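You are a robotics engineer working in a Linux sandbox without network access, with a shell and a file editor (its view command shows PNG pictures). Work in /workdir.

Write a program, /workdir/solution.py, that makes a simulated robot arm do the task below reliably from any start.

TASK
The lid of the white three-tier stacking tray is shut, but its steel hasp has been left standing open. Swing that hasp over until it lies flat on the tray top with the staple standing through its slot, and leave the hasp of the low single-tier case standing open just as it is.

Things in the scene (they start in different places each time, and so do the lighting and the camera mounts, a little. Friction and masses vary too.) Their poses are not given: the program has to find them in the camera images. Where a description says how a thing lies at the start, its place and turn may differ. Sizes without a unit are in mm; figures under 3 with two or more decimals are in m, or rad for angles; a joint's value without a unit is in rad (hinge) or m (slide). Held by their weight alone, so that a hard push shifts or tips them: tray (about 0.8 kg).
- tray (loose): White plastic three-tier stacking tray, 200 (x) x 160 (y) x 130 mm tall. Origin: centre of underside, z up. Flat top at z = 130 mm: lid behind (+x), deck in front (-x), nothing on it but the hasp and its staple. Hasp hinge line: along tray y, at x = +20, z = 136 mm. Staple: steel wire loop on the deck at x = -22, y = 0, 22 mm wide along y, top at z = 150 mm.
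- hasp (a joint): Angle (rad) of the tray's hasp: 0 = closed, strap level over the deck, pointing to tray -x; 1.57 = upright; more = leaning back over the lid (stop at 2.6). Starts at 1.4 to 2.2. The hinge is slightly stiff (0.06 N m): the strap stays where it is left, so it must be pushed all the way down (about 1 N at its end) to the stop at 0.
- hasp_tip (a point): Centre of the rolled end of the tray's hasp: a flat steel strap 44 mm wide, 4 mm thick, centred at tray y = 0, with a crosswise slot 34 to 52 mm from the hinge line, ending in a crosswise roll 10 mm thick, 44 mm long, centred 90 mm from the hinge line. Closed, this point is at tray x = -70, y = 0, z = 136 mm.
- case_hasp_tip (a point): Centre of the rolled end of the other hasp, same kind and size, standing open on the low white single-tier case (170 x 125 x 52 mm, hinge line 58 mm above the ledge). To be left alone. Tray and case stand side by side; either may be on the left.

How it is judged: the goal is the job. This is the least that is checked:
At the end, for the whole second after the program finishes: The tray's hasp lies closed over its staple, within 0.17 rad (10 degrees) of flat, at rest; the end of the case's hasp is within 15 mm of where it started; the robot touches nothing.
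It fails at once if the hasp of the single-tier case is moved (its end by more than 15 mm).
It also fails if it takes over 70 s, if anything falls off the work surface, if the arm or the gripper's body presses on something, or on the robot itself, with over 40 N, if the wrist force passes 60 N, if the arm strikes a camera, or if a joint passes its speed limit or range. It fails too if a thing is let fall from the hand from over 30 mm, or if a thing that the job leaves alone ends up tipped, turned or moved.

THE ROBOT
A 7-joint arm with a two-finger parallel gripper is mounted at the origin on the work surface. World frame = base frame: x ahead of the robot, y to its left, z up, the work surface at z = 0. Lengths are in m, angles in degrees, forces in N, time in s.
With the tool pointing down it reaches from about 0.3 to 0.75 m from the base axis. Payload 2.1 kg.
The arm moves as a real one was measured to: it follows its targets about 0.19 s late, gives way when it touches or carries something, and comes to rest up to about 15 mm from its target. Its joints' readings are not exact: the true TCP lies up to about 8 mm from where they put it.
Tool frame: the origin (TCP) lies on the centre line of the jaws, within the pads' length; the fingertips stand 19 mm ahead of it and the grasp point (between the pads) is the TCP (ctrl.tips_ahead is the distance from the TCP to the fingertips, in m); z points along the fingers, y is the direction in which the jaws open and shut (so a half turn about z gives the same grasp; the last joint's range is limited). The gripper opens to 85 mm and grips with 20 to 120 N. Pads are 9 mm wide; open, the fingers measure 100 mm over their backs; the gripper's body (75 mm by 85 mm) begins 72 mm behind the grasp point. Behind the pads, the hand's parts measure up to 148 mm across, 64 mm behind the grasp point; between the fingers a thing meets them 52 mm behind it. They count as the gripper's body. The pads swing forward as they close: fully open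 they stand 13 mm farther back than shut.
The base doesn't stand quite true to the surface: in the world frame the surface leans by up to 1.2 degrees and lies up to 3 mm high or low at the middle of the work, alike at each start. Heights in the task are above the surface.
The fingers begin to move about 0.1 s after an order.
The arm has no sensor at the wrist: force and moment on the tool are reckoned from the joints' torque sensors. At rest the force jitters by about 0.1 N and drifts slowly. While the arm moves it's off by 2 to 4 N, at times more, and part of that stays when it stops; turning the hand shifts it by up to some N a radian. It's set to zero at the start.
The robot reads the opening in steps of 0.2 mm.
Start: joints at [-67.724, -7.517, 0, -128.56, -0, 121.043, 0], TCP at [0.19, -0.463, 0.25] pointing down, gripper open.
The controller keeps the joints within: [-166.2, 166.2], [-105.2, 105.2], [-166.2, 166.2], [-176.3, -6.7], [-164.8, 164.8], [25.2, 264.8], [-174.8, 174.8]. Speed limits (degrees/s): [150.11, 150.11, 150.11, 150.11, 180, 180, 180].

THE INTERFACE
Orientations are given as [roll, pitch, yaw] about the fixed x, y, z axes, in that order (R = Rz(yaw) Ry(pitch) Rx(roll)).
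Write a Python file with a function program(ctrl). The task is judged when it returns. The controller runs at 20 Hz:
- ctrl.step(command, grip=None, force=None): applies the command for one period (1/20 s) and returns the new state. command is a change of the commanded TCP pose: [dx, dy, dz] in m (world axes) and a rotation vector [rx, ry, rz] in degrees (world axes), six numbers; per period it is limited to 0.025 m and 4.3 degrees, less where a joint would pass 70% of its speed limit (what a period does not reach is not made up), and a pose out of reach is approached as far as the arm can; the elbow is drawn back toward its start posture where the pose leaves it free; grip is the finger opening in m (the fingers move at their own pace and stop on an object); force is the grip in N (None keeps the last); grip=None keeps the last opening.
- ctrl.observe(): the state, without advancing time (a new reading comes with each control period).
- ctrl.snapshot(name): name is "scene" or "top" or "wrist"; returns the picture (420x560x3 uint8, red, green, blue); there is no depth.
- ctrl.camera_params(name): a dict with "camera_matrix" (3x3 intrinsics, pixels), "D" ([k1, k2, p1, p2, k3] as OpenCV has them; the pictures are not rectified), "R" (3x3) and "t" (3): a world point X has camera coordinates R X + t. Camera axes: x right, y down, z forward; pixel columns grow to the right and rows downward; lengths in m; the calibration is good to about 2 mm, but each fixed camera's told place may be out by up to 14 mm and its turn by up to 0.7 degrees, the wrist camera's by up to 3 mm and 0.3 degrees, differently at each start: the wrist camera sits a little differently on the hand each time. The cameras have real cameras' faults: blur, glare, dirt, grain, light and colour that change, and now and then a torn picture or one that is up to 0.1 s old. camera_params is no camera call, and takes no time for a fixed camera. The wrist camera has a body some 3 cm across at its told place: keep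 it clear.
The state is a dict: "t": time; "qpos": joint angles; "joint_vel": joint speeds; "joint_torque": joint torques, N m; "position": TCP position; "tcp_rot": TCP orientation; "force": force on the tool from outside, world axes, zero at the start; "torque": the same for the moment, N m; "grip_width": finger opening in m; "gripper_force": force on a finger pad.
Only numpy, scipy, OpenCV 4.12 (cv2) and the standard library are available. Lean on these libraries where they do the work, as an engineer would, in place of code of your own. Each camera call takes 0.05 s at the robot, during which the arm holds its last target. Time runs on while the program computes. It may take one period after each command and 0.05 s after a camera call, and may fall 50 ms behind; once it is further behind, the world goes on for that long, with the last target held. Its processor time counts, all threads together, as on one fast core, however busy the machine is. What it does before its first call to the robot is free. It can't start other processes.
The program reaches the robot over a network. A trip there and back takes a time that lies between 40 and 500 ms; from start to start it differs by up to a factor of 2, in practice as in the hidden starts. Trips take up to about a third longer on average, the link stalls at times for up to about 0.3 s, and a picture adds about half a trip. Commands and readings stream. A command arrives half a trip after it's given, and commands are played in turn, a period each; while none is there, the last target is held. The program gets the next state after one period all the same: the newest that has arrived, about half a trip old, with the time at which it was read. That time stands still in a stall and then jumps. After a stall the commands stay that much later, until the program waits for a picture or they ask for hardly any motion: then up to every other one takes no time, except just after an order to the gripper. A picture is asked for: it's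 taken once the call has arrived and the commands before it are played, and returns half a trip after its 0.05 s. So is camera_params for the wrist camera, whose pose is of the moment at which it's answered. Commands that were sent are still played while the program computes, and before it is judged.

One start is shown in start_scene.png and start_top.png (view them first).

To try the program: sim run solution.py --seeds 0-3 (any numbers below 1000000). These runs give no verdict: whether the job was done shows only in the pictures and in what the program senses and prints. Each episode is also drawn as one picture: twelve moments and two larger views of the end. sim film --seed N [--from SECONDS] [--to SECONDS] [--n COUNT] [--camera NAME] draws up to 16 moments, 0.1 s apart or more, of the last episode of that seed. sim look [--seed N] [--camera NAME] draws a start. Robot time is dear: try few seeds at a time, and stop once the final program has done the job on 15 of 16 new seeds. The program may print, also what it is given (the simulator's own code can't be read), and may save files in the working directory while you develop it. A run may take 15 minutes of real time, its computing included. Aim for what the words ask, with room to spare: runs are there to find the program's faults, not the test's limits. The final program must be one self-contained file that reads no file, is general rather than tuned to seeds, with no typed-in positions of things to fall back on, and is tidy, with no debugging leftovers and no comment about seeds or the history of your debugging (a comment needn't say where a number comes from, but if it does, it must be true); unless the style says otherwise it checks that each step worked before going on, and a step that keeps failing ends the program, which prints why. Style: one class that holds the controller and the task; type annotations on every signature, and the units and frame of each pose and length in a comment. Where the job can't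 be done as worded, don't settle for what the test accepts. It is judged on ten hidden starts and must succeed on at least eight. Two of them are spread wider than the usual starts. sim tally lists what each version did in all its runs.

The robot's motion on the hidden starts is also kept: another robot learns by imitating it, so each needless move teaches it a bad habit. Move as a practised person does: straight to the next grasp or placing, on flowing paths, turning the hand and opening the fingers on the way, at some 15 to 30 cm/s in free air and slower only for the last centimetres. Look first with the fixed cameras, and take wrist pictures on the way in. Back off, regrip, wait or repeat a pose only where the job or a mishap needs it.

View /workdir/start_scene.png

View /workdir/start_top.png

```bash
cd /workdir; ls -la; sim --help; sim run --help; sim look --help; sim film --help; nproc; python3 -V
```

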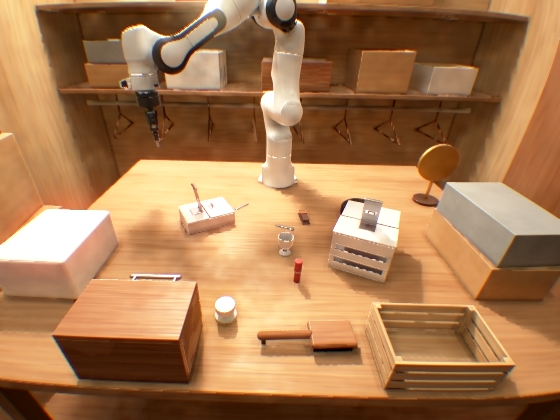

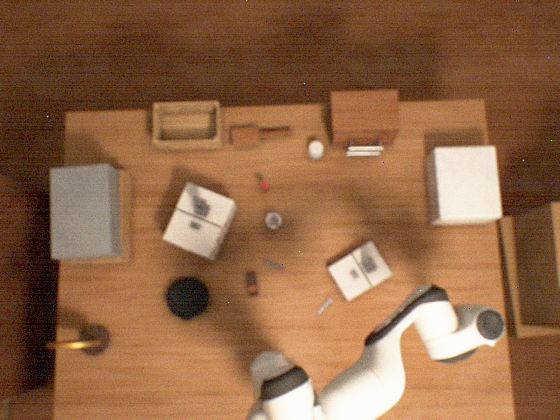

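```text
total 740
drwxr-xr-x  3 agent agent   4096 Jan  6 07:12 .
drwxr-xr-x 23 root  root    4096 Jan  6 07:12 ..
drwxr-xr-x  2 agent agent   4096 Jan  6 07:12 pics
-rw-r--r--  1 agent agent 280476 Jan  1  1970 start_scene.png
-rw-r--r--  1 agent agent 460371 Jan  1  1970 start_top.png
usage: sim [-h] {run,look,film,tally} ...

positional arguments:
  {run,look,film,tally}

options:
  -h, --help            show this help message and exit
usage: sim run [-h] [--seeds SEEDS] [--film] program

positional arguments:
  program

options:
  -h, --help     show this help message and exit
  --seeds SEEDS
  --film
usage: sim look [-h] [--seed SEED] [--camera CAMERA]

options:
  -h, --help       show this help message and exit
  --seed SEED
  --camera CAMERA
usage: sim film [-h] [--seed SEED] [--from START] [--to STOP] [--n N]
                [--camera CAMERA]

options:
  -h, --help       show this help message and exit
  --seed SEED
  --from START
  --to STOP
  --n N
  --camera CAMERA
4
Python 3.13.15
```

```bash
cd /workdir; mkdir -p data; cat > cap.py <<'E'
import numpy as np, cv2, pickle, time, os
def program(ctrl):
    d={}
    for n in ("scene","top","wrist"):
        d[n]=[ctrl.snapshot(n) for _ in range(2)]
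        d[n+"_p"]=ctrl.camera_params(n)
    d["s"]=ctrl.observe()
    k=len(os.listdir("/workdir/data"))
    print(k,d["s"],d["scene_p"],d["top_p"],d["wrist_p"],ctrl.tips_ahead, [a for a in dir(ctrl) if a[0]!='_'])
    pickle.dump(d,open("/workdir/data/c%d.pkl"%int(time.time()*1000),"wb"))
E
time sim run cap.py --seeds 0-1; ls data pics; sim look --seed 2; ls pics
```

```text
seed 0: ran (5.0 s)
  peaks (forces smoothed over 0.04 s; joint_speed as a share of its limit): {'wrist_N': 0.06, 'joint_speed': 0.0}
  printed:
    0 {'t': 3.525, 'qpos': array([-6.77233570e+01, -7.55666909e+00,  2.06440899e-02, -1.28511891e+02,
            1.44118385e-04,  1.21062104e+02,  4.07042926e-05]), 'joint_vel': array([-0.1175603 , -0.03075033, -0.0603061 , -0.12469469,  0.07070076,
           -0.01959675, -0.27867249]), 'joint_torque': array([ -0.18497864, -26.52255288,  -0.32953722,  22.82457932,
             0.62630914,   2.213287  ,  -0.03347821]), 'position': array([ 0.18988771, -0.46306959,  0.25107574]), 'tcp_rot': array([ 1.79997409e+02, -1.06880907e-01, -6.77030022e+01]), 'force': array([ 0.21801766, -0.08555131, -0.16611372]), 'torque': array([-0.01796335, -0.0195378 , -0.01568883]), 'gripper_force': 0.0, 'grip_width': 0.08543200000000001} {'camera_matrix': array([[285.36375,   0.     , 263.12875],
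           [  0.     , 284.19125, 215.7475 ],
           [  0.     ,   0.     ,   1.     ]]), 'D': array([ 0.023, -0.038,  0.   ,  0.   ,  0.   ]), 'R': array([[ 3.04451003e-03,  9.99995317e-01,  3.12191409e-04],
           [ 5.54550303e-01, -1.42855089e-03, -8.32148978e-01],
           [-8.32144634e-01,  2.70661175e-03, -5.54552055e-01]]), 't': array([ 0.03000115, -0.17024767,  1.34665765])} {'camera_matrix': array([[516.25  ,   0.    , 283.7875],
           [  0.    , 516.25  , 215.8875],
           [  0.    ,   0.    ,   1.    ]]), 'D': array([0., 0., 0., 0., 0.]), 'R': array([[-0.0130374 , -0.99985439,  0.01101014],
           [-0.9843987 ,  0.01090205, -0.1756142 ],
           [ 0.17546859, -0.01312792, -0.9843975 ]]), 't': array([-0.0401594 ,  0.56685307,  1.67397983])} {'camera_matrix': array([[428.39125,   0.     , 276.79625],
           [  0.     , 428.39125, 189.97875],
           [  0.     ,   0.     ,   1.     ]]), 'D': array([0., 0., 0., 0., 0.]), 'R': array([[ 0.92550716,  0.37872744, -0.00141882],
           [ 0.36809958, -0.89864156,  0.23863373],
           [ 0.08910213, -0.22137949, -0.97110861]]), 't': array([ 0.00258701, -0.51820936,  0.28800463])} 0.019 ['PlanningError', 'camera_params', 'observe', 'snapshot', 'step', 'tips_ahead']
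seed 1: ran (5.89 s)
  peaks (forces smoothed over 0.04 s; joint_speed as a share of its limit): {'wrist_N': 0.06, 'joint_speed': 0.0}
  printed:
    1 {'t': 4.3917, 'qpos': array([-6.77234036e+01, -7.55728211e+00,  2.05421666e-02, -1.28512349e+02,
            2.60649098e-04,  1.21062456e+02, -2.35195163e-04]), 'joint_vel': array([ 0.0942024 ,  0.16696953,  0.07377405,  0.13051813,  0.02246944,
           -0.06630875, -0.07861357]), 'joint_torque': array([ 3.64199452e-03, -2.65577867e+01, -1.82890350e-01,  2.29951979e+01,
            7.03625832e-01,  2.35127287e+00, -3.98266072e-02]), 'position': array([ 0.18988665, -0.46306933,  0.25107797]), 'tcp_rot': array([ 1.79997521e+02, -1.07389327e-01, -6.77029341e+01]), 'force': array([-0.31333493,  0.3870093 , -0.12146445]), 'torque': array([ 0.02476331, -0.0030011 , -0.01870394]), 'gripper_force': 0.0, 'grip_width': 0.08543200000000001} {'camera_matrix': array([[285.36375,   0.     , 263.12875],
           [  0.     , 284.19125, 215.7475 ],
           [  0.     ,   0.     ,   1.     ]]), 'D': array([ 0.023, -0.038,  0.   ,  0.   ,  0.   ]), 'R': array([[ 0.04252304,  0.99909494,  0.00104456],
           [ 0.52866429, -0.02161361, -0.84855578],
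           [-0.84776521,  0.03663539, -0.5291049 ]]), 't': array([ 9.00163843e-04, -1.72309446e-01,  1.33348573e+00])} {'camera_matrix': array([[516.25  ,   0.    , 283.7875],
           [  0.    , 516.25  , 215.8875],
           [  0.    ,   0.    ,   1.    ]]), 'D': array([0., 0., 0., 0., 0.]), 'R': array([[-1.95728718e-02, -9.99808427e-01,  1.10612818e-04],
           [-9.83133607e-01,  1.92263136e-02, -1.81875396e-01],
           [ 1.81838427e-01, -3.66857099e-03, -9.83321579e-01]]), 't': array([-0.00617256,  0.55296335,  1.68980918])} {'camera_matrix': array([[428.39125,   0.     , 276.79625],
           [  0.     , 428.39125, 189.97875],
           [  0.     ,   0.     ,   1.     ]]), 'D': array([0., 0., 0., 0., 0.]), 'R': array([[ 0.92550714,  0.37872751, -0.00141892],
           [ 0.36809966, -0.89864151,  0.23863378],
           [ 0.08910208, -0.22137957, -0.9711086 ]]), 't': array([ 0.00258711, -0.51820949,  0.28800502])} 0.019 ['PlanningError', 'camera_params', 'observe', 'snapshot', 'step', 'tips_ahead']
2 run
data:
c1799219573598.pkl
c1799219573851.pkl

pics:
picture: /workdir/pics/look_1.png
look_1.png

real	0m5.554s
user	0m0.012s
sys	0m0.012s
```

```bash
cd /workdir; for s in 3 4 5 6 7 8 9 10 11 12 13 14; do sim look --seed $s --camera top; sim look --seed $s --camera scene; done; python3 -c "
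import cv2,glob
for f in sorted(glob.glob('pics/*')): print(f,cv2.imread(f).shape)"
```

View /workdir/pics/look_1.png

```text
picture: /workdir/pics/look_2.png
picture: /workdir/pics/look_3.png
picture: /workdir/pics/look_4.png
picture: /workdir/pics/look_5.png
picture: /workdir/pics/look_6.png
picture: /workdir/pics/look_7.png
picture: /workdir/pics/look_8.png
picture: /workdir/pics/look_9.png
picture: /workdir/pics/look_10.png
picture: /workdir/pics/look_11.png
picture: /workdir/pics/look_12.png
picture: /workdir/pics/look_13.png
picture: /workdir/pics/look_14.png
picture: /workdir/pics/look_15.png
picture: /workdir/pics/look_16.png
picture: /workdir/pics/look_17.png
picture: /workdir/pics/look_18.png
picture: /workdir/pics/look_19.png
picture: /workdir/pics/look_20.png
picture: /workdir/pics/look_21.png
picture: /workdir/pics/look_22.png
picture: /workdir/pics/look_23.png
picture: /workdir/pics/look_24.png
picture: /workdir/pics/look_25.png
pics/look_1.png (420, 560, 3)
pics/look_10.png (420, 560, 3)
pics/look_11.png (420, 560, 3)
pics/look_12.png (420, 560, 3)
pics/look_13.png (420, 560, 3)
pics/look_14.png (420, 560, 3)
pics/look_15.png (420, 560, 3)
pics/look_16.png (420, 560, 3)
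pics/look_17.png (420, 560, 3)
pics/look_18.png (420, 560, 3)
pics/look_19.png (420, 560, 3)
pics/look_2.png (420, 560, 3)
pics/look_20.png (420, 560, 3)
pics/look_21.png (420, 560, 3)
pics/look_22.png (420, 560, 3)
pics/look_23.png (420, 560, 3)
pics/look_24.png (420, 560, 3)
pics/look_25.png (420, 560, 3)
pics/look_3.png (420, 560, 3)
pics/look_4.png (420, 560, 3)
pics/look_5.png (420, 560, 3)
pics/look_6.png (420, 560, 3)
pics/look_7.png (420, 560, 3)
pics/look_8.png (420, 560, 3)
pics/look_9.png (420, 560, 3)
```

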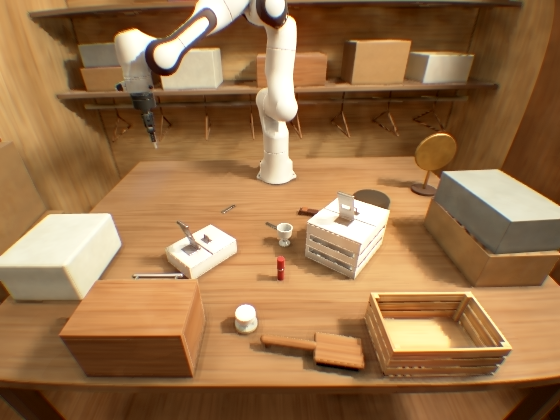

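```bash
cd /workdir; python3 -c "
import cv2,numpy as np
T=[cv2.resize(cv2.imread(f'pics/look_{i}.png')[110:350,110:450],None,fx=1.4,fy=1.4,interpolation=cv2.INTER_CUBIC) for i in range(2,26,2)]
S=[cv2.resize(cv2.imread(f'pics/look_{i}.png')[140:330,120:460],None,fx=1.4,fy=1.4,interpolation=cv2.INTER_CUBIC) for i in range(3,26,2)]
for n,L in (('T',T),('S',S)): cv2.imwrite(f'/tmp/{n}.png',np.vstack([np.hstack(L[i:i+4]) for i in (0,4,8)]))"
```

View /tmp/T.png

View /tmp/S.png

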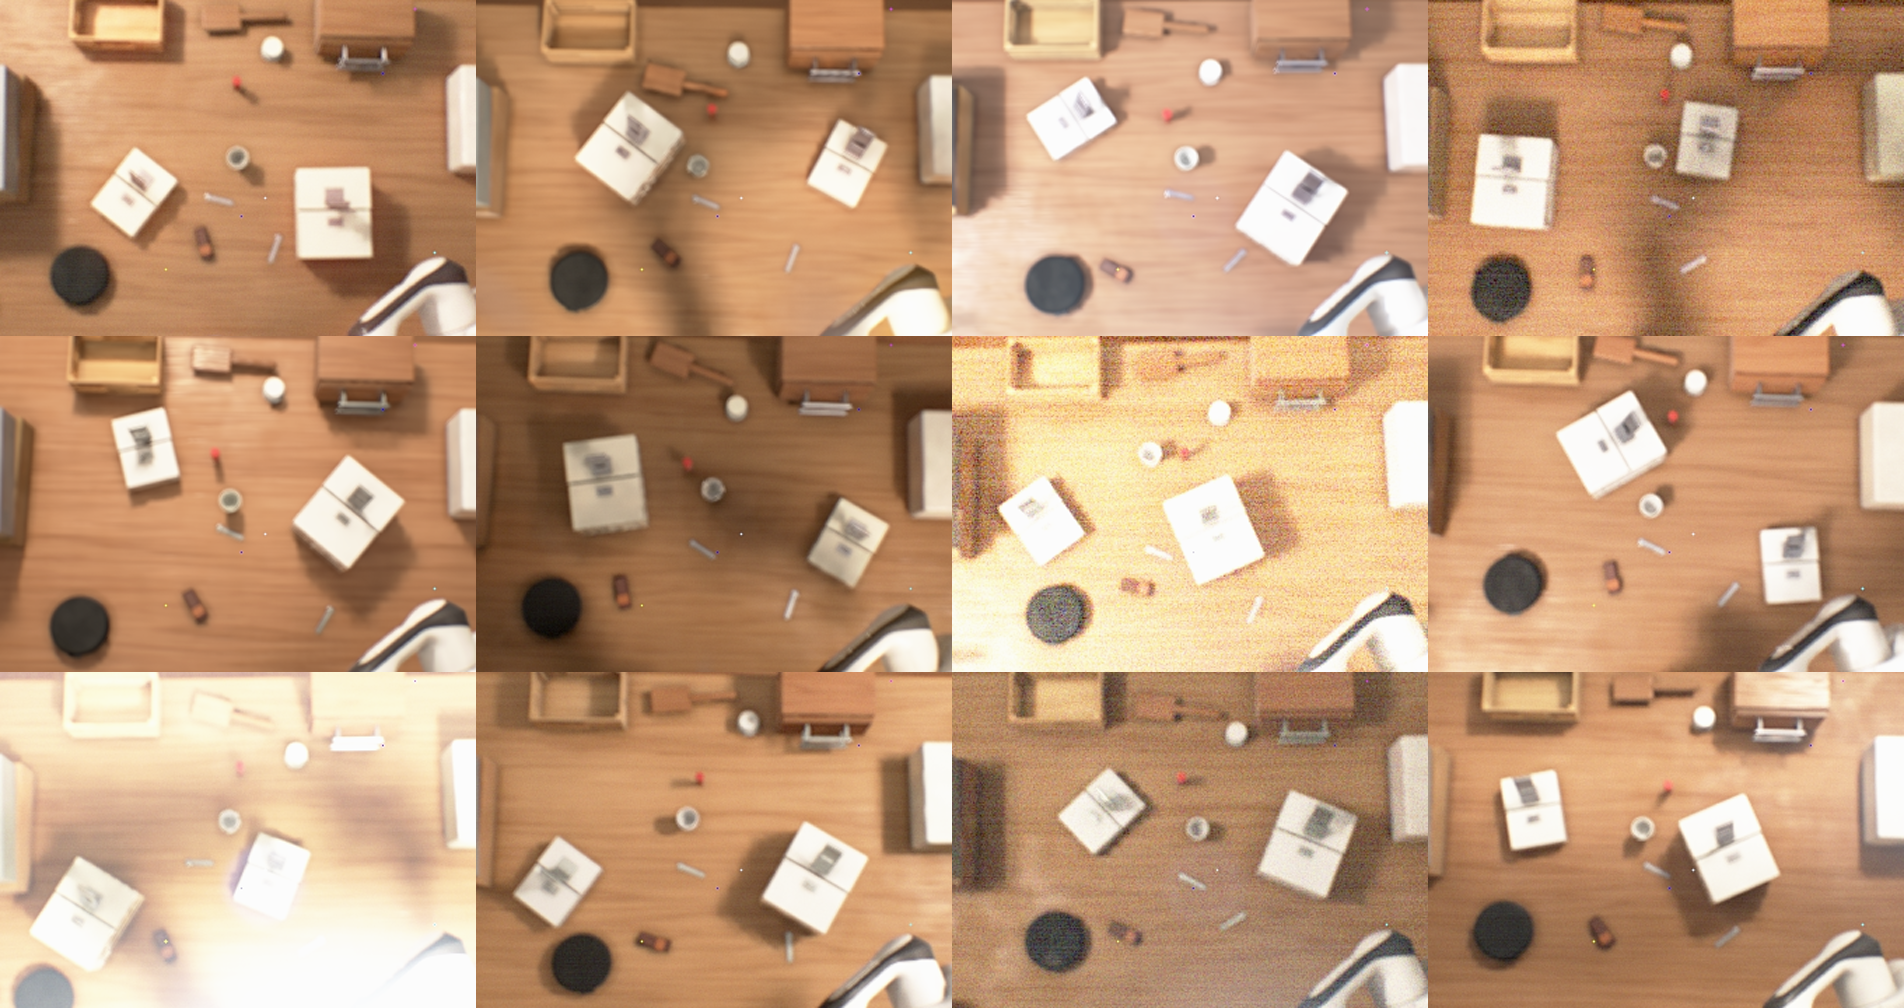

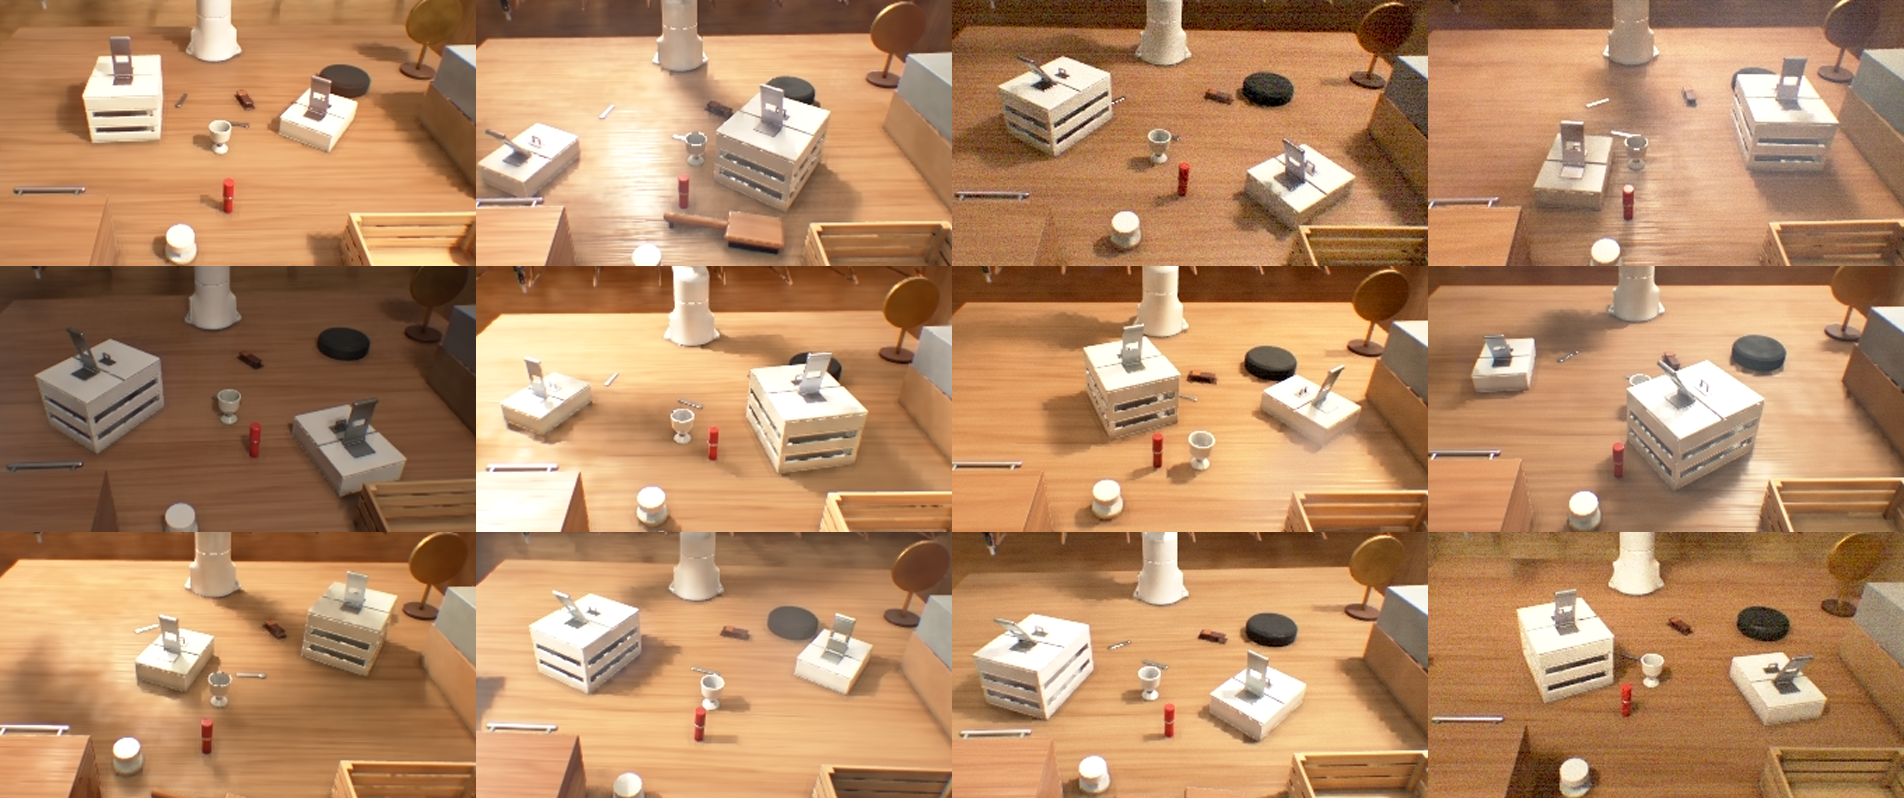

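```bash
cd /workdir; cat > /tmp/k.py <<'E'
import numpy as np, pickle, glob, cv2
from scipy.optimize import least_squares
from scipy.spatial.transform import Rotation as Ro
def fk(q,L=0):
    a=[0,0,0,.0825,-.0825,0,.088];d=[.333,0,.316,0,.384,0,0];al=np.radians([0,-90,90,90,-90,90,90])
    T=np.eye(4)
    for i in range(7):
        c,s,ca,sa=np.cos(q[i]),np.sin(q[i]),np.cos(al[i]),np.sin(al[i])
        T=T@np.array([[c,-s,0,a[i]],[s*ca,c*ca,-sa,-d[i]*sa],[s*sa,c*sa,ca,d[i]*ca],[0,0,0,1]])
    T[:3,3]+=T[:3,2]*(.107+L); return T
d=pickle.load(open(sorted(glob.glob('/workdir/data/c*'))[0],'rb'))
T=fk(np.radians(d['s']['qpos']));L=T[2,3]-d['s']['position'][2];print(T,L)
for z in (.2,.25,.3,.35):
  for tilt in (0,10,20):
    best=0
    for r in np.arange(.6,.95,.005):
        def f(v):
            T=fk([0,v[0],0,v[1],0,v[2],0],L);return [T[0,3]-r,T[2,3]-z,T[0,2]-np.sin(np.radians(tilt))]
        s=least_squares(f,[.6,-1.2,1.9],bounds=([-1.8,-3,.44],[1.8,-.6,4.6]))
        if s.cost<1e-9:best=r
    print(z,tilt,round(best,3))
cv2.imwrite('/tmp/w.png',d['wrist'][0][...,::-1])
E
python3 /tmp/k.py
for s in $(seq 15 50); do sim look --seed $s --camera top >/dev/null; done; ls pics | wc -l
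```

View /tmp/w.png

```text
[[ 3.79407020e-01 -9.25229631e-01  6.65912620e-04  1.89772886e-01]
 [-9.25227990e-01 -3.79407601e-01 -1.74310278e-03 -4.62769038e-01]
 [ 1.86542265e-03  4.52244341e-05 -9.99998259e-01  4.23501438e-01]
 [ 0.00000000e+00  0.00000000e+00  0.00000000e+00  1.00000000e+00]] 0.17242569981927164
0.2 0 0.79
0.2 10 0.84
0.2 20 0.885
0.25 0 0.775
0.25 10 0.83
0.25 20 0.88
0.3 0 0.76
0.3 10 0.815
0.3 20 0.865
0.35 0 0.74
0.35 10 0.795
0.35 20 0.85
61
```

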